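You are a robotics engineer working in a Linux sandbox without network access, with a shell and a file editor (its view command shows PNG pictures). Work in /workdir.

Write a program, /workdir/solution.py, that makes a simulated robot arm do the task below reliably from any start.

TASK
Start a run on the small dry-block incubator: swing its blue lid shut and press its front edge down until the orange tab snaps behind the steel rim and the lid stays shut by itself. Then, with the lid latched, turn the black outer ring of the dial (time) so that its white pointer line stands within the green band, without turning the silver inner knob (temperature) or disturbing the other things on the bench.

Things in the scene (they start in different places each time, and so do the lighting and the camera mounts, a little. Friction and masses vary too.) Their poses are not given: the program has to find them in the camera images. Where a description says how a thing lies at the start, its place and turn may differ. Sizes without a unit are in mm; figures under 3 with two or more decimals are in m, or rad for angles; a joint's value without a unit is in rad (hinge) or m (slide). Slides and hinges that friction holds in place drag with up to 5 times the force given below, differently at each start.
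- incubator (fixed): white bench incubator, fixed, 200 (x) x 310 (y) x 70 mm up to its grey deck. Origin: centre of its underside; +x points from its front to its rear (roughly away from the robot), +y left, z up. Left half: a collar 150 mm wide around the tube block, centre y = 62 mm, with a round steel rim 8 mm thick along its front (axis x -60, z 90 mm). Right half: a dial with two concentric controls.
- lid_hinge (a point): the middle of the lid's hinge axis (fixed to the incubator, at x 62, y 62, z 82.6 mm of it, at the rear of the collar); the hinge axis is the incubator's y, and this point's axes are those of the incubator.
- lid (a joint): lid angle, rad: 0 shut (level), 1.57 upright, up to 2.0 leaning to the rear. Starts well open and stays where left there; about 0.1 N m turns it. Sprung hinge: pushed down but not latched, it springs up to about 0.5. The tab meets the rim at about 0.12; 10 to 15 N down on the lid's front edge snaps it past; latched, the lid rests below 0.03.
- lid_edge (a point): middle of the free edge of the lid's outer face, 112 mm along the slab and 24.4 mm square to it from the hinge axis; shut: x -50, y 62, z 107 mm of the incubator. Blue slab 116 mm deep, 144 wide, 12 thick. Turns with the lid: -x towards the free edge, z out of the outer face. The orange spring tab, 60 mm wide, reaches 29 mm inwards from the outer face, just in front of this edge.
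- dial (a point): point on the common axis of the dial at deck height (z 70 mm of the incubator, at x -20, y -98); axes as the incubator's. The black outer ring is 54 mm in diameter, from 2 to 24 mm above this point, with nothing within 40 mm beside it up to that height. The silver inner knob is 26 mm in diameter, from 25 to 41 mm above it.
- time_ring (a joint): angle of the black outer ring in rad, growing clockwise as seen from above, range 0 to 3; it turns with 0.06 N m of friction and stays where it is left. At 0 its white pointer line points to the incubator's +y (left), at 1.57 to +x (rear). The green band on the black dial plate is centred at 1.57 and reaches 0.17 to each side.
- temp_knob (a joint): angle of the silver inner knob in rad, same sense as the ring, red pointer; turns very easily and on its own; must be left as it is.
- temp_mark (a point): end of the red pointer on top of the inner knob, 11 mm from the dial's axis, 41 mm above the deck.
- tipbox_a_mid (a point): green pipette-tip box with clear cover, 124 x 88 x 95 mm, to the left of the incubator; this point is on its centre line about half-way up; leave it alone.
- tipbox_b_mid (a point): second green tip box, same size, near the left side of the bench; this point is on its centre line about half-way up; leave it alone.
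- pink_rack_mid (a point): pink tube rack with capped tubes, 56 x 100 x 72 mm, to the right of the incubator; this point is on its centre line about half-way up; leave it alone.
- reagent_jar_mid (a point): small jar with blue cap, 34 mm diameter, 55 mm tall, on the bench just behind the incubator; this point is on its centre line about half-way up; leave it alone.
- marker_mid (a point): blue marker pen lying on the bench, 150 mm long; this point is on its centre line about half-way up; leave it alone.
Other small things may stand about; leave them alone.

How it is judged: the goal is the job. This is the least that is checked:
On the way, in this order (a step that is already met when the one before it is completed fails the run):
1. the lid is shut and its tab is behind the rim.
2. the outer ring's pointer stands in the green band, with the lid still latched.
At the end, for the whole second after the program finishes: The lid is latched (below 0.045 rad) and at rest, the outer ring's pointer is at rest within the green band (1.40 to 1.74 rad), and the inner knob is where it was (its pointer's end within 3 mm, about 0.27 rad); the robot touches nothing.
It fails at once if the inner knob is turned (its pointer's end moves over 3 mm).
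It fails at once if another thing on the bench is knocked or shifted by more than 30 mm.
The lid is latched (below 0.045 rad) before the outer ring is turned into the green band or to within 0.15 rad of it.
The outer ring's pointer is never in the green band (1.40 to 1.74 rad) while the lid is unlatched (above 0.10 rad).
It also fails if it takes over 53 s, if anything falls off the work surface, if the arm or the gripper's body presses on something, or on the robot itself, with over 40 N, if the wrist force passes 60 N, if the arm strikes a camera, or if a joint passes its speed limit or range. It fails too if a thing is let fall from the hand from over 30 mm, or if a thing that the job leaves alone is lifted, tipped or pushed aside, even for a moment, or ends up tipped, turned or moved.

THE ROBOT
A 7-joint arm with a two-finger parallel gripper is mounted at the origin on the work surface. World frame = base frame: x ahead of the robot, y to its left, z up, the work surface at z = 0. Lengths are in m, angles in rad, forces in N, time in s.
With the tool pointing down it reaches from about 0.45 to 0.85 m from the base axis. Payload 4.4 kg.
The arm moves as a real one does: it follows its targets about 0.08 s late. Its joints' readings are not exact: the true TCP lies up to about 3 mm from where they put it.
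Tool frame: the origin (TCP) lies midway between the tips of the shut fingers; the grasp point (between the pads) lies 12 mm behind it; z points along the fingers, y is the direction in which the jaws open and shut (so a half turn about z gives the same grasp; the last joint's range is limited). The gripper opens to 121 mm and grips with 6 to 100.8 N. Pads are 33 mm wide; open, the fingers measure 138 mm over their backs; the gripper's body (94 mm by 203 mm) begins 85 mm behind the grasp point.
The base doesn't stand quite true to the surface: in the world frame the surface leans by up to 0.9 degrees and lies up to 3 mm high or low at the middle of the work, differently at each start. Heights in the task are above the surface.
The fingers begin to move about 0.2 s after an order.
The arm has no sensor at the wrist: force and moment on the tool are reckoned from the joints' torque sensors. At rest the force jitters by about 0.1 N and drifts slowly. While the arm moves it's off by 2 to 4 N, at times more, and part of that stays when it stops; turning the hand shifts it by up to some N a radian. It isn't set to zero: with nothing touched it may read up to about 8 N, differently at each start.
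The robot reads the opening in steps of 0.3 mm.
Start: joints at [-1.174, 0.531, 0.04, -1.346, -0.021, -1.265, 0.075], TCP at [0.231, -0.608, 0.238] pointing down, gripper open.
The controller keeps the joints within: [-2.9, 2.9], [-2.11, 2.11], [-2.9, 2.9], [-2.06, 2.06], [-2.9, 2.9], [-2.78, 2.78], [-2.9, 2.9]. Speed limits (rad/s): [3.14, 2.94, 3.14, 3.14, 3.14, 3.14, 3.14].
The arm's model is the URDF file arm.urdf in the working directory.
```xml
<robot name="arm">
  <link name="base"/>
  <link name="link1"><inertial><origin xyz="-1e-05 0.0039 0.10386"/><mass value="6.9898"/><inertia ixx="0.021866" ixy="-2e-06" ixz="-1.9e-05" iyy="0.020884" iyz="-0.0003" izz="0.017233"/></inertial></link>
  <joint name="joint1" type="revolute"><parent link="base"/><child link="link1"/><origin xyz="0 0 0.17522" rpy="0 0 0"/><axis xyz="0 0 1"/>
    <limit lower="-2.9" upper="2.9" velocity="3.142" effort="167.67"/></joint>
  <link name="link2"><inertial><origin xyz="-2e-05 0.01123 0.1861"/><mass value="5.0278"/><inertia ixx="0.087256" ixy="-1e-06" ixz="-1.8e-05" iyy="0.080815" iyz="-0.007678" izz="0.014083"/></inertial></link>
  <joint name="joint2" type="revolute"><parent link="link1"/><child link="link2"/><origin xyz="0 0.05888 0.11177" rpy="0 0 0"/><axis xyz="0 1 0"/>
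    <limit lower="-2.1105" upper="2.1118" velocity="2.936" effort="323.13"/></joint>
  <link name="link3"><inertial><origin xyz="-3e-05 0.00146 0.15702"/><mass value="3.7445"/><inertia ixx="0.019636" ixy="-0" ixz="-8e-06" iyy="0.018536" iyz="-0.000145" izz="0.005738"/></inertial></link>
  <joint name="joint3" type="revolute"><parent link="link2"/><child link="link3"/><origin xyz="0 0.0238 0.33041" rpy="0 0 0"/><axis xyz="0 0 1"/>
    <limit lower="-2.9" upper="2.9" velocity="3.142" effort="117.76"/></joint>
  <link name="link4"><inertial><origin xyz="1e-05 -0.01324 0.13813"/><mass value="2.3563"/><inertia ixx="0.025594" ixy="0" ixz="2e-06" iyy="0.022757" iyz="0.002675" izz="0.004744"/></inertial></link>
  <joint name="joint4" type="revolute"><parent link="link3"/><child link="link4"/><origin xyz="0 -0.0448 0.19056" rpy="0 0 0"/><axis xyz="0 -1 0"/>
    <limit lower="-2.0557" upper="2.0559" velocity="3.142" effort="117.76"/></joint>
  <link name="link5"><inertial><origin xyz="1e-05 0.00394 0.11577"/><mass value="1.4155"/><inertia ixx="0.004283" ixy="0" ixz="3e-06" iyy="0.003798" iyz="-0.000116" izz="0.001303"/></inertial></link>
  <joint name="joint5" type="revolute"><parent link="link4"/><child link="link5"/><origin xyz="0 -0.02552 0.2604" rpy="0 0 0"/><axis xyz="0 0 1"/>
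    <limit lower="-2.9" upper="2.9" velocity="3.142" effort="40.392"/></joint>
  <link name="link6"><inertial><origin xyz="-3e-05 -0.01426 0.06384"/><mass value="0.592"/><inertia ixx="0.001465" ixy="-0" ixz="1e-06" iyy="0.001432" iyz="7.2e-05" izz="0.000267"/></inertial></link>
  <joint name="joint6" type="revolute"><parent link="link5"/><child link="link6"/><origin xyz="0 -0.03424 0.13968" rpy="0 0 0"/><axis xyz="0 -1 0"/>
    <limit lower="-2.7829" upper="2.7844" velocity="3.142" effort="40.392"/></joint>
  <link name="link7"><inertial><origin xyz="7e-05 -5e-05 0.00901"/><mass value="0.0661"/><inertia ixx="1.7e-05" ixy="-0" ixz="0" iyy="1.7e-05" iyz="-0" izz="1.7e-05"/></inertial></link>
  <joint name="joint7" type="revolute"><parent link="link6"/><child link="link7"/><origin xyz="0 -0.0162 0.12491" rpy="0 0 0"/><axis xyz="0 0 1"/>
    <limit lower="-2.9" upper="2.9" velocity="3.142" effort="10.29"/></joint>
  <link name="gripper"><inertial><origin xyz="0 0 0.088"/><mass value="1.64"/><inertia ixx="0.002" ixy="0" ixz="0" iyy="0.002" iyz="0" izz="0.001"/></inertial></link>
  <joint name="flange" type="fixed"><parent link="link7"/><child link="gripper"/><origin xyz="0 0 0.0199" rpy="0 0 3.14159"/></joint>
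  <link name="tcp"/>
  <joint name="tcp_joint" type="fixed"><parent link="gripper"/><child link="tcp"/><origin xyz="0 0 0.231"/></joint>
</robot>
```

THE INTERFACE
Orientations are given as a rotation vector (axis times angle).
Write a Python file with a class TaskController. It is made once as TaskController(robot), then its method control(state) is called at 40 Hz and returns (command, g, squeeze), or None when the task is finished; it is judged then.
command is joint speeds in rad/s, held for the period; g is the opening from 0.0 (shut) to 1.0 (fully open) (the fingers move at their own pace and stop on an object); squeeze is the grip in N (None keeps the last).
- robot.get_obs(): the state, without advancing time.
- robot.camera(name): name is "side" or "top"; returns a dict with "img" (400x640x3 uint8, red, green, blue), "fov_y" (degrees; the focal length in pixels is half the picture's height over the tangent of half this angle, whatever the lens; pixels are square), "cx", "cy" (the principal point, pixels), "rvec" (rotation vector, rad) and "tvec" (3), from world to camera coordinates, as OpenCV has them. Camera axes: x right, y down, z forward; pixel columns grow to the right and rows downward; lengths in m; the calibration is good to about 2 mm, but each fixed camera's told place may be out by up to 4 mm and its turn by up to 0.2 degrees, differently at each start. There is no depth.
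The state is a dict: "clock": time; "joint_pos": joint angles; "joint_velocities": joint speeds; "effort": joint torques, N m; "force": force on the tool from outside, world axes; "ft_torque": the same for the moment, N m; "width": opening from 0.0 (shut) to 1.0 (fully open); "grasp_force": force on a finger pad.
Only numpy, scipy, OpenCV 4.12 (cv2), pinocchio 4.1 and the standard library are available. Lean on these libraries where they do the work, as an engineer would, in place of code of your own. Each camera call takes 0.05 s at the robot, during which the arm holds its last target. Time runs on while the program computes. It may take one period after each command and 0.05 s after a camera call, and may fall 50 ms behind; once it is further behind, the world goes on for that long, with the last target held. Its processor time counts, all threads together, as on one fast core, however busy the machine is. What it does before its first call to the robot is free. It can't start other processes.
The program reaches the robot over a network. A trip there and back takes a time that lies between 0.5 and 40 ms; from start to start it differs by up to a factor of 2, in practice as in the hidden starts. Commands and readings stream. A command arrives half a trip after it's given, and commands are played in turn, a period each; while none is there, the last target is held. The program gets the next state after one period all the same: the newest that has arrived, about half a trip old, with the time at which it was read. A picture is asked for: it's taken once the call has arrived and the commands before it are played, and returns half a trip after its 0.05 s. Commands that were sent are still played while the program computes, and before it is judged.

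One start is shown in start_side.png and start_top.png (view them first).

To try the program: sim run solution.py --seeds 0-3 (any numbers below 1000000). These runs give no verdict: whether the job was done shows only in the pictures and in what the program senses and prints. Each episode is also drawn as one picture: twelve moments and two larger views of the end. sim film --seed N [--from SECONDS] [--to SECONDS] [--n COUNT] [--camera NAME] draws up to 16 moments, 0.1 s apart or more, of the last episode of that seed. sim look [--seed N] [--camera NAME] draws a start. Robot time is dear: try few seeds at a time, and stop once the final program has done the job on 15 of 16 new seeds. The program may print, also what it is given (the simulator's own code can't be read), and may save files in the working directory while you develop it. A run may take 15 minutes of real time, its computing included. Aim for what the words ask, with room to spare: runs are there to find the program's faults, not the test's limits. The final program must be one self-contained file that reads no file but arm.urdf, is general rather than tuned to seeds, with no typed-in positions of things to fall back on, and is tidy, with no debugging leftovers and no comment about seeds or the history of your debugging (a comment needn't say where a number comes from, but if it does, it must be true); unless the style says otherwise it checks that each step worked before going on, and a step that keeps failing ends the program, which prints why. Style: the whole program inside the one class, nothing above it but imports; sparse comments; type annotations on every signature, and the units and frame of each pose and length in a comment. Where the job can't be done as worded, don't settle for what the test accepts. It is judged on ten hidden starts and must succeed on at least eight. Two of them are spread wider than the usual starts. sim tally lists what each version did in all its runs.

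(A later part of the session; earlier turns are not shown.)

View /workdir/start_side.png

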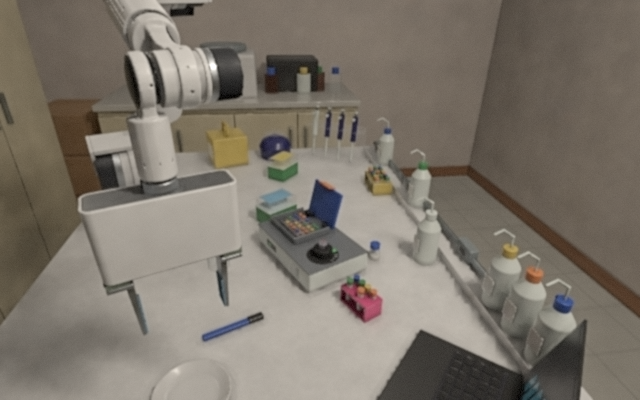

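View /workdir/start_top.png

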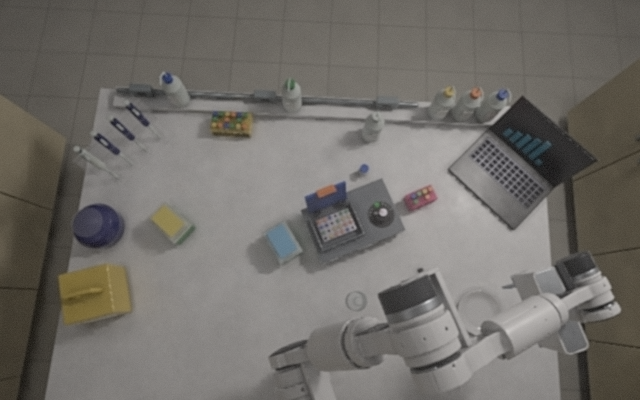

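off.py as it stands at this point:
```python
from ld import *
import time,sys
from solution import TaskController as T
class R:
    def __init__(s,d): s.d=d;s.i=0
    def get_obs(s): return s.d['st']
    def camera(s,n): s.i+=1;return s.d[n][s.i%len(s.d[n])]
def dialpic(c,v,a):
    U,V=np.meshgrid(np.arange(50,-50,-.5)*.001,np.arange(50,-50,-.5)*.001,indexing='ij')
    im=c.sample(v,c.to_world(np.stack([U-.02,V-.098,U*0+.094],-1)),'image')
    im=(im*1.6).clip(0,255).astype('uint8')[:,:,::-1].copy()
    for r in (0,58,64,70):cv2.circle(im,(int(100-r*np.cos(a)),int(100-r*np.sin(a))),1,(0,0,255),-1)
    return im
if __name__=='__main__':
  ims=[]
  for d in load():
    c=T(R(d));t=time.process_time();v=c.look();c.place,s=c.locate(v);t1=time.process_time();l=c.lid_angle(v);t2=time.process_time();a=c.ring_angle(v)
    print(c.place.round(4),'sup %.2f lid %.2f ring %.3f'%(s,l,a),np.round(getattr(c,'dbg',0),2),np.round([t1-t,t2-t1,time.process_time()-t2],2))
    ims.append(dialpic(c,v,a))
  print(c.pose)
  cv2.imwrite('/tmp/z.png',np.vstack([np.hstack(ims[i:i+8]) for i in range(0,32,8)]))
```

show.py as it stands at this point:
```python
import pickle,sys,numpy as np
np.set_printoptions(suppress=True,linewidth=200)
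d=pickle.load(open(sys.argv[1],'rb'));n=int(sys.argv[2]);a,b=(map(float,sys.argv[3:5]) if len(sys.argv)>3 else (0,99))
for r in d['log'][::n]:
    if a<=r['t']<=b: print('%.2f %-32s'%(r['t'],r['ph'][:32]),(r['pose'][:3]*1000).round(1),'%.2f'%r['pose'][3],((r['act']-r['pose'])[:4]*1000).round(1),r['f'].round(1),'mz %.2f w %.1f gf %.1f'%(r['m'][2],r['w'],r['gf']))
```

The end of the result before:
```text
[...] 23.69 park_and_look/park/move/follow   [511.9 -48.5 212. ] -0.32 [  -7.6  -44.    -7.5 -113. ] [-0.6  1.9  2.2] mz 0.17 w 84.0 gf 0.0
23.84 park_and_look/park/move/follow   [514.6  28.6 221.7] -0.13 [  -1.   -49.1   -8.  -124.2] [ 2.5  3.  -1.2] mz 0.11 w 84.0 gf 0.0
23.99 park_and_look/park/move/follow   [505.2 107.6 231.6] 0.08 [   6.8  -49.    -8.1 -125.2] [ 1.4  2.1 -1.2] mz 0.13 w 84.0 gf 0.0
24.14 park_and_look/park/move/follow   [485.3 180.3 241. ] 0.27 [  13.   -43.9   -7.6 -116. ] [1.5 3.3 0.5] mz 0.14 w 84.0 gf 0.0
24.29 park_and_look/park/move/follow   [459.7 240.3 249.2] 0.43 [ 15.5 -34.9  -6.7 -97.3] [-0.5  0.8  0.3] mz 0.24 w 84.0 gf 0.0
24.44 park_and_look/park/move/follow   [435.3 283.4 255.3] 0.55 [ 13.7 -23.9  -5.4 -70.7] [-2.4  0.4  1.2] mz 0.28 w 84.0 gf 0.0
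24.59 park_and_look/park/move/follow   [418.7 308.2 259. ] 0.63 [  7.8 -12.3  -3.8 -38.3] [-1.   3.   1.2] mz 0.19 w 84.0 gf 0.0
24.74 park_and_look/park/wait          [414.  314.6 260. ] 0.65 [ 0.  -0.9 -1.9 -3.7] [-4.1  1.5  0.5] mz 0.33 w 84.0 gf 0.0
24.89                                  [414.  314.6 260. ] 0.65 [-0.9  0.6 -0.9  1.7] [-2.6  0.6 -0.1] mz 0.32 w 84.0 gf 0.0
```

View /workdir/pics/film_33_0.png

```bash
cd /workdir; cat > ends.py <<'E'
import pickle,sys,glob
from off import *
fs=sorted(glob.glob('logs/*.pkl'))[-int(sys.argv[1]):];rows=[]
for f in fs:
    d=pickle.load(open(f,'rb'));c=T(R(load0:=pickle.load(open(sorted(glob.glob('data/*'))[0],'rb'))));c.place=d['place'];row=[]
    V=d['views']
    out=[]
    for v in (V[0],V[-2] if len(V)>1 else V[0],V[-1]):
        a=c.ring_angle(v);out.append('ring %.3f lid %.2f'%(a,c.lid_angle(v)))
        row.append(dialpic(c,v,a))
    U,Vv=np.meshgrid(np.arange(100,-100,-1)*.001,np.arange(160,-40,-1)*.001,indexing='ij')
    row.append((c.sample(V[-1],c.to_world(np.stack([U,Vv,U*0+.107],-1)),'image')*1.4).clip(0,255).astype('uint8')[:,:,::-1])
    print(f,out);rows.append(np.hstack(row))
if len(rows)>1:
    if len(rows)%2: rows.append(rows[0]*0)
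    rows=[np.hstack(rows[i:i+2]) for i in range(0,len(rows),2)]
cv2.imwrite('/tmp/z.png',np.vstack(rows))
E
python3 ends.py 1; sim film --seed 0 --from 3.5 --to 8.2 --n 9 --camera side
```

View /tmp/z.png

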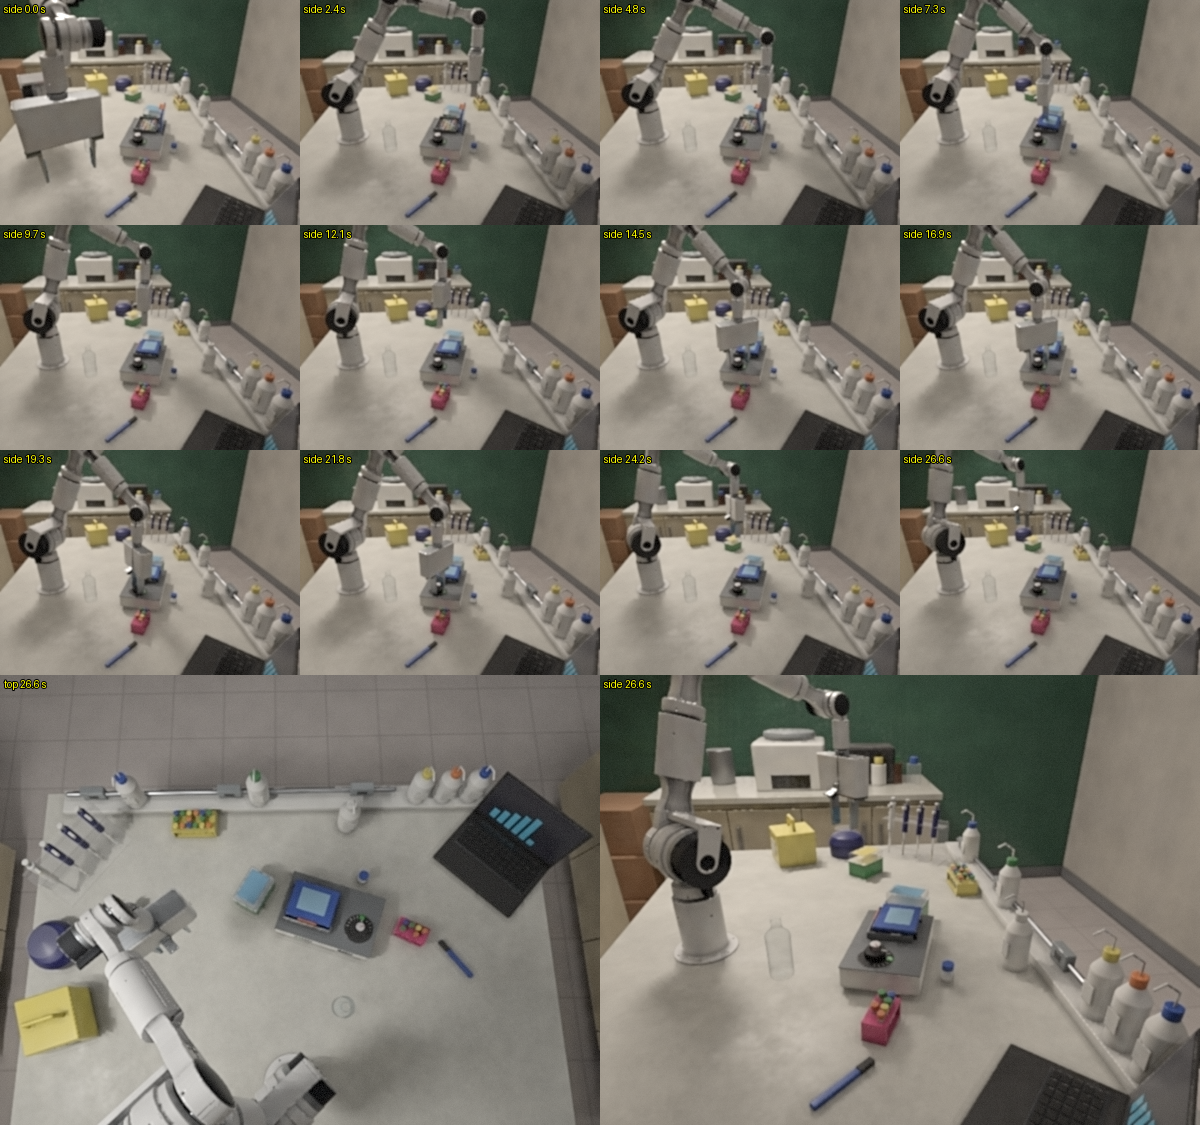

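```text
logs/r_1799214363410866604.pkl ['ring 0.450 lid 1.62', 'ring 0.445 lid -0.10', 'ring 1.580 lid -0.10']
picture: /workdir/pics/part_0_0.png
```

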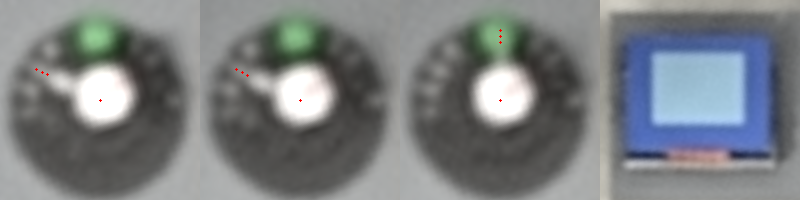

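View /workdir/pics/part_0_0.png

```bash
cd /workdir; python3 show.py $(ls logs/* | tail -1) 1 7.25 8.4;python3 show.py $(ls logs/* | tail -1) 1 14.85 15.1; python3 show.py $(ls logs/* | tail -1) 1 18.95 19.2
cat > t1.txt <<'E'

class TaskController(TaskController):
    def run(s):
        view = yield from s.find_incubator()
        lid=s.lid_angle(view)
        yield from s.shut_lid(lid, 4.0)
        view = yield from s.park_and_look()
        lid=s.lid_angle(view); print('after weak press',lid)
        yield from s.shut_lid(lid, 26.0)
        view = yield from s.park_and_look()
        print(s.lid_angle(view))
E
cat solution.py wrap.txt t1.txt > dev.py; sim run dev.py --seeds 1 --film; python3 show.py $(ls logs/* | tail -1) 8 5 30 | cut -c1-140
```

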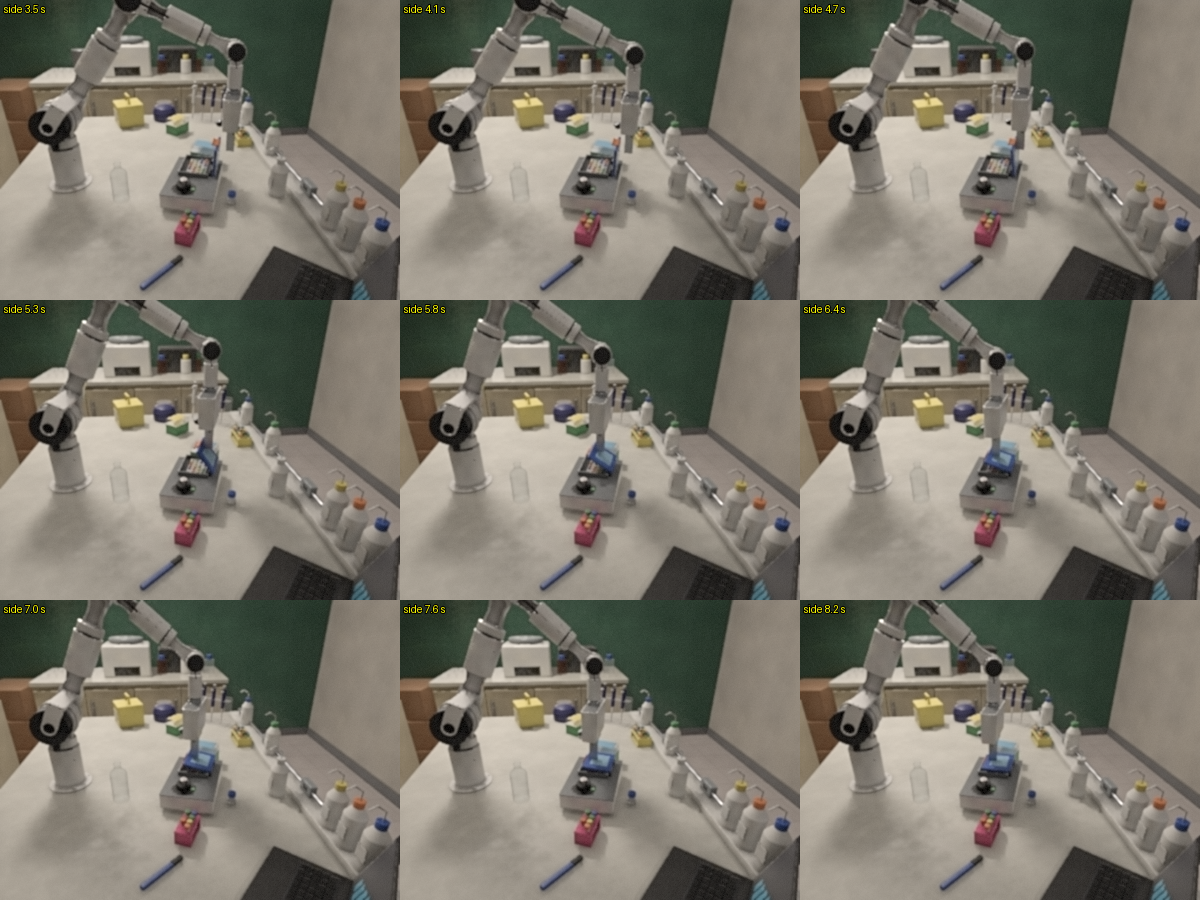

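```text
7.26 shut_lid                         [522.  -65.  120.9] -0.33 [ 0.8 -0.2  1.7  0.2] [1.8 1.6 1.8] mz 0.17 w 0.6 gf 0.7
7.28 shut_lid                         [521.8 -64.9 120.4] -0.33 [ 0.7 -0.2  1.7  0.2] [2.1 1.5 2. ] mz 0.16 w 0.6 gf 0.7
7.31 shut_lid                         [521.6 -64.9 120. ] -0.33 [ 0.7 -0.2  1.7  0.2] [2.  1.  1.9] mz 0.15 w 0.6 gf 0.7
7.33 shut_lid                         [521.5 -64.8 119.5] -0.33 [ 0.7 -0.2  1.7  0.2] [1.8 0.8 1.8] mz 0.15 w 0.6 gf 0.7
7.36 shut_lid                         [521.3 -64.8 119.1] -0.33 [ 0.8 -0.2  1.7  0.2] [2.6 0.6 6.1] mz 0.15 w 0.6 gf 3.5
7.38 shut_lid                         [521.2 -64.7 118.8] -0.33 [ 0.9 -0.2  1.8  0.2] [ 0.6  0.5 11.2] mz 0.16 w 0.6 gf 5.1
7.41 shut_lid                         [521.1 -64.7 118.4] -0.33 [ 0.9 -0.2  1.8  0.2] [1.2 0.3 9.2] mz 0.15 w 0.6 gf 4.3
7.43 shut_lid                         [520.9 -64.6 118. ] -0.33 [ 0.9 -0.2  1.9  0.1] [1.3 0.  8.3] mz 0.14 w 0.6 gf 3.9
7.46 shut_lid                         [520.8 -64.6 117.7] -0.33 [ 0.9 -0.2  1.9  0.1] [1.5 0.  7.3] mz 0.13 w 0.6 gf 3.5
7.48 shut_lid                         [520.7 -64.5 117.2] -0.33 [ 0.9 -0.2  2.   0.1] [1.9 0.1 6.5] mz 0.12 w 0.6 gf 3.1
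7.51 shut_lid                         [520.5 -64.5 116.8] -0.33 [ 0.9 -0.2  2.   0.1] [2.1 0.6 6.1] mz 0.13 w 0.6 gf 2.8
7.53 shut_lid                         [520.4 -64.4 116.4] -0.33 [ 0.9 -0.2  2.   0.1] [2.5 0.7 5.6] mz 0.12 w 0.6 gf 2.5
7.56 shut_lid                         [520.2 -64.4 116. ] -0.33 [ 0.9 -0.2  2.   0.1] [2.5 1.  5.1] mz 0.13 w 0.6 gf 2.2
7.58 shut_lid                         [520.1 -64.3 115.5] -0.33 [ 0.9 -0.2  2.   0.1] [2.8 1.  4.2] mz 0.11 w 0.6 gf 1.9
7.61 shut_lid                         [519.9 -64.3 115. ] -0.33 [ 0.9 -0.2  2.   0.1] [2.8 1.1 3.6] mz 0.11 w 0.6 gf 1.6
7.63 shut_lid                         [519.8 -64.2 114.6] -0.33 [ 0.9 -0.2  2.   0.1] [3.  1.3 2.9] mz 0.13 w 0.6 gf 1.2
7.66 shut_lid                         [519.6 -64.2 114.1] -0.33 [ 0.9 -0.2  1.9  0.1] [3.4 1.2 2.3] mz 0.12 w 0.6 gf 0.9
7.68 shut_lid                         [519.5 -64.1 113.6] -0.33 [ 0.8 -0.2  1.9  0.1] [2.9 1.4 2. ] mz 0.13 w 0.6 gf 0.7
7.71 shut_lid                         [519.3 -64.1 113.1] -0.33 [ 0.6 -0.2  1.8  0.2] [2.5 1.5 1.1] mz 0.12 w 0.6 gf 0.4
7.73 shut_lid                         [519.2 -64.  112.6] -0.33 [ 0.3 -0.2  1.7  0.2] [1.8 1.6 0.3] mz 0.13 w 0.6 gf 0.1
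7.76 shut_lid                         [519.1 -64.  112.2] -0.33 [-0.1 -0.1  1.5  0.1] [1.6 1.6 0.3] mz 0.10 w 0.6 gf 0.0
7.78 shut_lid                         [518.9 -63.9 111.7] -0.33 [-0.4 -0.1  1.4  0.1] [1.5 2.1 0. ] mz 0.12 w 0.6 gf 0.0
7.81 shut_lid                         [518.8 -63.9 111.2] -0.33 [-0.5 -0.1  1.3  0. ] [1.6 1.7 0.1] mz 0.11 w 0.6 gf 0.0
7.83 shut_lid                         [518.6 -63.8 110.7] -0.33 [-0.5 -0.1  1.3  0. ] [1.5 1.5 0.5] mz 0.11 w 0.6 gf 0.0
7.86 shut_lid                         [518.5 -63.8 110.2] -0.33 [-0.5 -0.1  1.3  0. ] [1.5 1.4 3.3] mz 0.10 w 0.6 gf 1.3
7.88 shut_lid                         [518.4 -63.8 109.8] -0.33 [-0.5 -0.1  1.3  0. ] [0.8 1.6 3.8] mz 0.12 w 0.6 gf 1.5
7.91 shut_lid                         [518.3 -63.7 109.5] -0.33 [-0.5 -0.1  1.3  0. ] [-0.3  2.1 13.8] mz 0.12 w 0.6 gf 7.1
7.93 shut_lid                         [518.3 -63.7 109.4] -0.33 [-0.5 -0.1  1.2  0.1] [-2.8  2.1 24.4] mz 0.11 w 0.6 gf 12.0
7.96 shut_lid                         [518.3 -63.7 109.4] -0.33 [-0.4 -0.1  1.3  0. ] [-3.6  1.3 25. ] mz 0.12 w 0.6 gf 12.0
7.98 shut_lid                         [518.3 -63.7 109.3] -0.33 [-0.4 -0.1  1.3  0. ] [-4.2  1.1 27.1] mz 0.11 w 0.6 gf 13.3
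8.01 shut_lid                         [518.3 -63.7 109.3] -0.33 [-0.4 -0.1  1.2  0. ] [-4.6  1.4 28.5] mz 0.12 w 0.6 gf 14.0
8.03 shut_lid                         [518.3 -63.7 109.4] -0.33 [-0.4 -0.1  1.2 -0. ] [-4.8  1.6 29. ] mz 0.11 w 0.6 gf 14.2
8.06 shut_lid                         [518.3 -63.7 109.4] -0.33 [-0.4 -0.1  1.2 -0. ] [-4.8  1.7 29.1] mz 0.11 w 0.6 gf 14.3
8.08 shut_lid                         [518.3 -63.7 109.4] -0.33 [-0.4 -0.1  1.2 -0. ] [-4.8  1.7 29.2] mz 0.12 w 0.6 gf 14.3
8.11 shut_lid                         [518.3 -63.7 109.4] -0.33 [-0.4 -0.1  1.2 -0. ] [-4.8  1.7 29.1] mz 0.12 w 0.6 gf 14.3
8.13 shut_lid                         [518.3 -63.7 109.5] -0.33 [-0.5 -0.   1.1 -0. ] [-4.8  1.6 29.1] mz 0.11 w 0.6 gf 14.2
8.16 shut_lid                         [518.3 -63.7 109.5] -0.33 [-0.5 -0.1  1.1 -0. ] [-4.7  1.6 28.3] mz 0.12 w 0.6 gf 13.8
8.18 shut_lid                         [518.3 -63.7 109.5] -0.33 [-0.4 -0.   1.2 -0. ] [-4.6  1.5 27.6] mz 0.12 w 0.6 gf 13.5
8.21 shut_lid/move/follow             [518.3 -63.7 109.5] -0.33 [-0.5 -0.1  1.  -0. ] [-4.6  1.5 27.4] mz 0.13 w 0.6 gf 13.4
8.23 shut_lid/move/follow             [518.3 -63.7 109.8] -0.33 [-0.5 -0.   0.8 -0. ] [-4.6  1.5 27.4] mz 0.13 w 0.6 gf 13.4
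8.26 shut_lid/move/follow             [518.3 -63.7 110.3] -0.33 [-0.4 -0.1  0.3 -0. ] [-4.6  1.5 27.4] mz 0.10 w 0.6 gf 13.4
8.28 shut_lid/move/follow             [518.3 -63.7 110.9] -0.33 [-0.4 -0.1 -0.3 -0. ] [-4.5  1.4 26.1] mz 0.12 w 0.6 gf 12.7
8.31 shut_lid/move/follow             [518.3 -63.7 111.8] -0.33 [-0.4 -0.  -1.1 -0. ] [-4.1  1.1 22.3] mz 0.13 w 0.6 gf 10.8
8.33 shut_lid/move/follow             [518.3 -63.7 112.7] -0.33 [-0.4 -0.  -2.  -0. ] [-3.2  0.4 16. ] mz 0.12 w 0.6 gf 7.6
8.36 shut_lid/move/follow             [518.3 -63.7 113.8] -0.33 [-0.4 -0.  -3.  -0. ] [-1.  -0.4  7.2] mz 0.10 w 0.6 gf 3.3
8.38 shut_lid/move/follow             [518.3 -63.7 115.1] -0.33 [-0.4  0.  -4.1 -0.1] [1.7 1.2 0.6] mz 0.11 w 0.6 gf 0.1
14.87 turn_ring/grip_ring              [ 465.2 -214.7   81.6] -1.22 [-0.  -0.1  0.   0.2] [-0.1 -0.1 -0.1] mz 0.17 w 64.0 gf 0.0
14.89 turn_ring/grip_ring              [ 465.2 -214.7   81.6] -1.22 [-0.  -0.1  0.   0.2] [-0.1 -0.1 -0.1] mz 0.16 w 60.0 gf 0.0
14.92 turn_ring/grip_ring              [ 464.9 -214.7   81.6] -1.22 [-1.2 -0.3 -0.1  0.4] [-17.4  -9.9   4. ] mz 0.22 w 56.0 gf 8.9
14.94 turn_ring/grip_ring              [ 464.9 -214.8   81.6] -1.22 [-2.5 -0.8 -0.1  0.6] [-3.3 -2.5  2.3] mz 0.23 w 53.4 gf 12.1
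14.97 turn_ring/grip_ring              [ 464.8 -214.8   81.6] -1.22 [-2.4 -0.8 -0.2 -0.2] [-6.1 -0.9  5.5] mz 0.23 w 53.4 gf 12.0
14.99 turn_ring/grip_ring              [ 464.7 -214.8   81.6] -1.22 [-2.3 -0.8 -0.1 -0.7] [-6.3 -2.3  2.5] mz 0.26 w 53.4 gf 12.0
15.02 turn_ring/grip_ring              [ 464.6 -214.8   81.6] -1.22 [-2.2 -0.7 -0.1 -0.9] [-5.2 -1.7  1.1] mz 0.24 w 53.4 gf 12.0
15.04 turn_ring/grip_ring              [ 464.6 -214.9   81.6] -1.22 [-2.2 -0.7 -0.1 -1.1] [-5.2 -1.5  1.3] mz 0.25 w 53.4 gf 12.0
15.07 turn_ring/grip_ring              [ 464.5 -214.9   81.6] -1.22 [-2.1 -0.7 -0.1 -1.2] [-5.  -1.4  1.4] mz 0.25 w 53.4 gf 12.0
15.09 turn_ring/grip_ring              [ 464.4 -214.9   81.6] -1.22 [-2.1 -0.7 -0.1 -1.3] [-4.8 -1.1  1.5] mz 0.25 w 53.4 gf 12.0
18.97 turn_ring/grip_ring              [ 461.9 -215.8   81.6] 0.35 [0.3 0.1 0.2 0.4] [ 0.1 -0.  -0.1] mz 0.17 w 66.0 gf 0.0
18.99 turn_ring/grip_ring              [ 461.9 -215.8   81.6] 0.35 [0.3 0.1 0.2 0.4] [ 0.1 -0.1 -0.1] mz 0.18 w 62.0 gf 0.0
19.02 turn_ring/grip_ring              [ 461.9 -215.8   81.6] 0.35 [0.3 0.1 0.2 0.4] [ 0.1 -0.1 -0.1] mz 0.17 w 58.0 gf 0.0
19.04 turn_ring/grip_ring              [ 462.  -216.1   81.6] 0.35 [ 0.5 -0.2  0.3  0.7] [  4.1 -16.2  -1.9] mz 0.08 w 54.0 gf 8.8
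19.07 turn_ring/grip_ring              [ 462.  -216.1   81.6] 0.35 [ 0.6 -0.7  0.4  1.1] [ 2.3 -0.7 -2.3] mz 0.06 w 53.4 gf 12.0
19.09 turn_ring/grip_ring              [ 462.  -216.1   81.6] 0.35 [ 0.6 -0.7  0.4  0.6] [ 3.3 -1.3 -2.4] mz 0.14 w 53.4 gf 12.0
19.12 turn_ring/grip_ring              [ 462.  -216.1   81.6] 0.35 [ 0.6 -0.7  0.4  0.5] [ 3.3 -1.4 -2.3] mz 0.13 w 53.4 gf 12.0
19.14 turn_ring/grip_ring              [ 462.  -216.1   81.6] 0.35 [ 0.6 -0.7  0.4  0.6] [ 3.4 -1.3 -2.2] mz 0.11 w 53.4 gf 12.0
19.17 turn_ring/grip_ring              [ 462.  -216.1   81.6] 0.35 [ 0.6 -0.6  0.4  0.6] [ 3.4 -1.6 -2.2] mz 0.13 w 53.4 gf 12.0
19.19 turn_ring/grip_ring              [ 462.  -216.2   81.6] 0.35 [ 0.6 -0.6  0.4  0.6] [ 3.6 -1.8 -2. ] mz 0.13 w 53.4 gf 12.0
seed 1: ran (21.21 s, 0.12 s of it while the program computed)
  peaks (forces smoothed over 0.04 s; joint_speed as a share of its limit): {'wrist_N': 33.44, 'joint_speed': 0.44}
  printed:
    after weak press 0.4600000000000001
    -0.1
    logs/r_1799214416981824331.pkl herr 0.0016
seed 1 drawn, picture: /workdir/pics/film_34_1.png
1 run
5.03 shut_lid/follow                  [509.  239.5 155.7] 0.62 [ 4.3  2.9 -2.5  0.2] [ 0.6 -0.6 -0. ] mz 0.18 w 0.6 gf 0.0
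5.23 shut_lid/follow                  [498.2 231.9 162.1] 0.62 [ 5.7  3.9 -2.6  0.3] [ 1.9  2.2 -0. ] mz 0.34 w 0.6 gf 0.4
5.43 shut_lid/follow                  [485.  222.5 168.1] 0.62 [ 6.7  4.6 -2.2  0.4] [ 1.2 -0.2 -0.2] mz 0.20 w 0.6 gf 0.4
5.63 shut_lid/follow                  [473.  214.  172.5] 0.62 [ 6.1  4.3 -1.3  0.4] [ 0.7  0.4 -0.6] mz 0.22 w 0.6 gf 0.6
5.83 shut_lid/follow                  [459.6 204.5 174.4] 0.62 [ 6.7  4.6 -0.2  0.4] [ 1.7  0.1 -0.7] mz 0.17 w 0.6 gf 0.6
6.03 shut_lid/follow                  [445.8 194.7 173.2] 0.62 [6.7 4.6 1.2 0.5] [ 0.9  0.2 -0.1] mz 0.22 w 0.6 gf 0.6
6.23 shut_lid/follow                  [432.5 185.3 169.1] 0.62 [6.3 4.4 2.5 0.5] [ 0.5  1.5 -0.6] mz 0.29 w 0.6 gf 0.6
6.43 shut_lid/follow                  [420.7 176.9 162.6] 0.62 [5.5 3.8 3.4 0.5] [ 0.5  1.9 -0.7] mz 0.33 w 0.6 gf 0.6
6.63 shut_lid/follow                  [411.  170.  154.9] 0.62 [4.4 2.7 3.9 0.9] [ 3.4  1.4 -0.1] mz 0.21 w 0.6 gf 0.6
6.83 shut_lid/follow                  [403.7 164.8 147.1] 0.62 [3.5 2.1 3.7 0.6] [2.7 1.9 0.2] mz 0.31 w 0.6 gf 0.6
7.03 shut_lid/follow                  [398.7 161.3 140.7] 0.62 [2.5 1.6 3.3 0.4] [4.1 1.  0.5] mz 0.18 w 0.6 gf 0.6
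7.23 shut_lid/follow                  [395.9 159.3 136.4] 0.62 [1.4 0.9 1.9 0.4] [2.7 0.2 0.6] mz 0.15 w 0.6 gf 0.6
7.43 shut_lid/follow                  [394.9 158.6 134.9] 0.62 [0.6 0.3 0.5 0.6] [ 1.9 -0.   1. ] mz 0.16 w 0.6 gf 0.6
7.63 shut_lid                         [394.6 158.4 134.2] 0.62 [0.6 0.4 0.5 0.9] [ 1.8 -0.1  1.3] mz 0.17 w 0.6 gf 0.7
7.83 shut_lid                         [394.3 158.2 133.6] 0.62 [0.5 0.4 0.5 1. ] [ 2.1 -0.3  1.7] mz 0.17 w 0.6 gf 0.7
8.03 shut_lid                         [394. 158. 133.] 0.62 [0.5 0.4 0.5 1.1] [ 2.6 -1.   1.9] mz 0.13 w 0.6 gf 0.7
8.23 shut_lid                         [393.8 157.8 132.4] 0.62 [0.4 0.4 0.4 1.2] [ 2.8 -0.8  2.1] mz 0.15 w 0.6 gf 0.7
8.43 shut_lid/move/follow             [393.7 157.7 133.8] 0.62 [ 0.3  0.3 -1.4  0.7] [ 2.3 -0.7  2. ] mz 0.15 w 0.6 gf 0.6
8.63 shut_lid/move/follow             [393.7 157.7 144.6] 0.62 [-0.5 -1.2 -6.9 -2.5] [-0.1 -0.4  0.5] mz 0.22 w 0.6 gf 0.0
8.83 shut_lid/move/follow             [393.7 157.7 157.5] 0.62 [ 0.3 -0.1 -5.3 -0.3] [-0.2 -0.4  0.5] mz 0.22 w 0.6 gf 0.0
9.03 shut_lid/move/follow             [393.7 157.7 162.6] 0.62 [ 0.4  0.5 -0.6  1.1] [-0.  -0.3 -0. ] mz 0.22 w 0.6 gf 0.0
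9.23 shut_lid/move/follow             [393.7 157.7 188.3] 0.62 [ -0.4  -0.8 -16.4  -1.7] [ 0.9 -0.3 -1.7] mz 0.21 w 0.6 gf 0.0
9.43 shut_lid/move/follow             [393.7 157.7 210. ] 0.62 [ 0.6  0.4 -5.2  1.7] [ 0.4 -0.8  0.7] mz 0.15 w 0.6 gf 0.0
9.63 park_and_look/park/move/follow   [390.7 178.6 212.9] 0.65 [  2.2 -16.5  -1.8 -28.5] [ 0.5 -2.9  0.1] mz 0.18 w 0.6 gf 0.0
9.83 park_and_look/park/move/follow   [376.6 236.7 220.8] 0.75 [  8.6 -33.4  -5.3 -55.8] [ 0.5 -2.6 -0.5] mz 0.15 w 0.6 gf 0.0
10.03 park_and_look/park/move/follow   [341.9 317.  232. ] 0.88 [ 19.5 -40.1  -5.8 -67.8] [ 2.  -1.2 -0.1] mz 0.14 w 0.6 gf 0.0
10.23 park_and_look/park/move/follow   [286.1 396.6 243.9] 1.02 [ 28.3 -35.4  -5.5 -65.3] [ 0.4  0.1 -0.8] mz 0.21 w 0.6 gf 0.0
10.43 park_and_look/park/move/follow   [225.8 455.  253.7] 1.14 [ 26.  -22.5  -4.4 -46.9] [-0.7  2.1  0.7] mz 0.26 w 0.6 gf 0.0
10.63 park_and_look/park/move/follow   [186.6 483.9 259.3] 1.21 [ 11.9  -8.2  -2.5 -18.1] [-1.8  1.2 -1.1] mz 0.21 w 0.6 gf 0.0
10.83 park_and_look/park/wait          [181.2 487.4 260. ] 1.21 [-2.6  1.5 -0.7  5.5] [-1.1  0.5 -0.1] mz 0.11 w 0.6 gf 0.0
11.36 shut_lid/move/follow             [193.3 480.4 260. ] 1.20 [-10.1   6.3   0.3  17.5] [-1.   1.2 -1.1] mz 0.12 w 0.6 gf 0.0
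11.56 shut_lid/move/follow             [241.1 448.  260. ] 1.11 [-26.9  19.    1.   48.1] [-2.4  2.1 -0.4] mz 0.31 w 0.6 gf 0.0
11.76 shut_lid/move/follow             [306.1 388.6 260. ] 0.99 [-31.2  31.2   1.1  65.2] [-0.5  2.1 -1.9] mz 0.31 w 0.6 gf 0.0
11.96 shut_lid/move/follow             [363.7 311.2 260. ] 0.84 [-24.4  37.1   1.3  67.2] [1.5 0.5 0.5] mz 0.21 w 0.6 gf 0.0
12.16 shut_lid/move/follow             [399.8 236.6 260. ] 0.72 [-12.1  32.8   1.9  54.2] [ 2.4 -0.8 -1.4] mz 0.14 w 0.6 gf 0.0
12.36 shut_lid/move/follow             [415.4 187.  260. ] 0.64 [-3.2 17.5  1.7 27.9] [ 1.  -2.5 -0.2] mz 0.15 w 0.6 gf 0.0
12.56 shut_lid/tare/wait               [418.2 175.1 260. ] 0.62 [ 1.7 -1.1  1.3 -2.8] [ 1.  -1.9  1.6] mz 0.24 w 0.6 gf 0.0
12.76 shut_lid/tare/wait               [418.2 175.1 260. ] 0.62 [ 1.  -0.3  0.6 -0.9] [-0.5  0.9  2. ] mz 0.32 w 0.6 gf 0.0
12.96 shut_lid/move/follow             [418.2 175.1 254.3] 0.62 [0.  0.3 5.4 0.9] [ 0.1 -0.1  0.9] mz 0.29 w 0.6 gf 0.0
13.16 shut_lid/move/follow             [418.2 175.1 231.7] 0.62 [-0.   1.2 12.9  2.6] [-0.5 -1.4 -0. ] mz 0.18 w 0.6 gf 0.0
13.36 shut_lid/move/follow             [418.2 175.1 200.5] 0.62 [-0.1  0.6 14.5  1.4] [ 1.7 -1.2 -0.7] mz 0.15 w 0.6 gf 0.0
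13.56 shut_lid/move/follow             [418.2 175.1 173.3] 0.62 [-0.2  0.2 10.8  0.5] [ 1.8 -0.7 -1.8] mz 0.20 w 0.6 gf 0.0
13.76 shut_lid/move/follow             [418.2 175.1 161. ] 0.62 [ 0.  -0.1  2.9 -0.1] [ 1.4  0.2 -3.5] mz 0.27 w 0.6 gf 0.0
13.96 shut_lid/follow                  [417.  174.3 159.9] 0.62 [1.4 0.7 0.6 0.5] [ 1.5  0.4 -3.3] mz 0.27 w 0.6 gf 0.0
14.16 shut_lid/follow                  [413.2 171.6 156.8] 0.62 [ 2.7  1.3  2.  -0.4] [ 1.6  0.4 -2.5] mz 0.28 w 0.6 gf 0.0
14.36 shut_lid/follow                  [407.8 167.7 151.7] 0.62 [ 3.   1.9  2.8 -0. ] [ 0.6 -0.1 -2.6] mz 0.26 w 0.6 gf 0.0
14.56 shut_lid/follow                  [402.2 163.8 145.3] 0.62 [3.1 2.2 3.2 0.5] [ 1.3  1.1 -1.8] mz 0.28 w 0.6 gf 0.8
14.76 shut_lid/follow                  [397.8 160.7 139.4] 0.62 [2.6 1.9 3.2 0.7] [ 2.5  0.8 -1.6] mz 0.27 w 0.6 gf 0.6
14.96 shut_lid/follow                  [395.4 158.9 135.6] 0.62 [1.3 1.1 1.7 0.8] [ 1.6  1.1 -1.3] mz 0.31 w 0.6 gf 0.6
15.16 shut_lid                         [394.3 158.2 133.6] 0.62 [0.9 0.8 1.5 0.9] [ 1.5  0.1 -0.7] mz 0.21 w 0.6 gf 0.7
15.36 shut_lid                         [392.7 157.  130. ] 0.62 [1.  1.  1.9 1.5] [ 2.2 -0.6 -1.2] mz 0.20 w 0.6 gf 0.7
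15.56 shut_lid                         [391.2 156.  126.4] 0.62 [1.  0.9 1.8 0.8] [ 1.9 -0.4 -1.4] mz 0.15 w 0.6 gf 0.7
15.76 shut_lid                         [389.8 155.  122.8] 0.62 [0.9 0.8 1.9 0.3] [ 0.8  0.9 -1.5] mz 0.22 w 0.6 gf 0.7
15.96 shut_lid                         [388.6 154.1 119. ] 0.62 [0.8 0.6 1.9 0.2] [-0.6  1.  -1.4] mz 0.23 w 0.6 gf 0.8
16.16 shut_lid                         [387.5 153.4 115.5] 0.62 [0.8 0.6 2.  0.7] [-1.6  0.3  4.4] mz 0.12 w 0.6 gf 3.3
16.36 shut_lid                         [386.5 152.6 111.7] 0.62 [0.7 0.5 2.  0.2] [-1.2  0.2 -0.5] mz 0.18 w 0.6 gf 0.8
16.56 shut_lid                         [385.6 152.  107.8] 0.62 [ 0.6 -0.1  1.8  0.2] [-1.  -1.5  0.5] mz 0.21 w 0.6 gf 1.1
16.76 shut_lid                         [385.6 152.  107.5] 0.62 [ 0.5 -0.2  1.1  0.1] [-7.7  2.3 30.2] mz 0.22 w 0.6 gf 15.7
16.96 shut_lid/move/follow             [385.6 152.  108.5] 0.62 [ 0.4 -0.2  0.1 -0.3] [-7.2  1.5 26.8] mz 0.24 w 0.6 gf 14.0
17.16 shut_lid/move/follow             [385.6 152.  118.3] 0.62 [ 0.3 -2.  -6.4 -4.1] [-1.  -0.7 -1.6] mz 0.29 w 0.6 gf 0.0
17.36 shut_lid/move/follow             [385.6 152.  131.6] 0.62 [ 0.5 -0.8 -5.8 -1.7] [ 0.9 -0.9 -3. ] mz 0.21 w 0.6 gf 0.0
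17.56 shut_lid/move/follow             [385.6 152.  137.6] 0.62 [ 0.7  0.2 -0.8  0.4] [ 0.4 -0.7 -1.7] mz 0.22 w 0.6 gf 0.0
17.76 shut_lid/move/follow             [385.6 152.  162.6] 0.62 [ -0.5  -0.7 -17.8  -1.7] [ 0.3  0.4 -4.5] mz 0.32 w 0.6 gf 0.0
17.96 shut_lid/move/follow             [385.6 152.  203.1] 0.62 [  0.1   0.1 -17.2   0.8] [-0.1 -0.6 -2. ] mz 0.25 w 0.6 gf 0.0
18.16 park_and_look/park/move/follow   [385.2 157.3 210.7] 0.63 [ 1.5 -4.   0.7 -6.5] [ 1.1 -2.5 -0.3] mz 0.12 w 0.6 gf 0.0
18.36 park_and_look/park/move/follow   [379.2 197.9 216.3] 0.69 [  4.2 -25.5  -4.3 -42.6] [ 0.7 -3.3 -1.2] mz 0.16 w 0.6 gf 0.0
18.56 park_and_look/park/move/follow   [358.1 270.1 226.1] 0.81 [ 12.9 -37.9  -6.  -62.7] [ 1.3 -2.5 -2.6] mz 0.15 w 0.6 gf 0.0
18.76 park_and_look/park/move/follow   [314.1 354.5 238. ] 0.95 [ 23.8 -39.7  -6.5 -68.5] [ 2.3 -1.3 -2.4] mz 0.10 w 0.6 gf 0.0
18.96 park_and_look/park/move/follow   [254.4 427.2 249.2] 1.09 [ 28.5 -30.7  -5.9 -58.8] [ 0.8 -1.3 -1.5] mz 0.07 w 0.6 gf 0.0
19.16 park_and_look/park/move/follow   [202.  472.6 257.1] 1.18 [ 20.7 -16.3  -4.3 -35.2] [-2.6  0.2 -1.6] mz 0.27 w 0.6 gf 0.0
19.36 park_and_look/park/move/follow   [181.2 487.4 260. ] 1.21 [ 2.6 -1.9 -2.  -3.2] [-0.3  1.1 -2.7] mz 0.10 w 0.6 gf 0.0
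```

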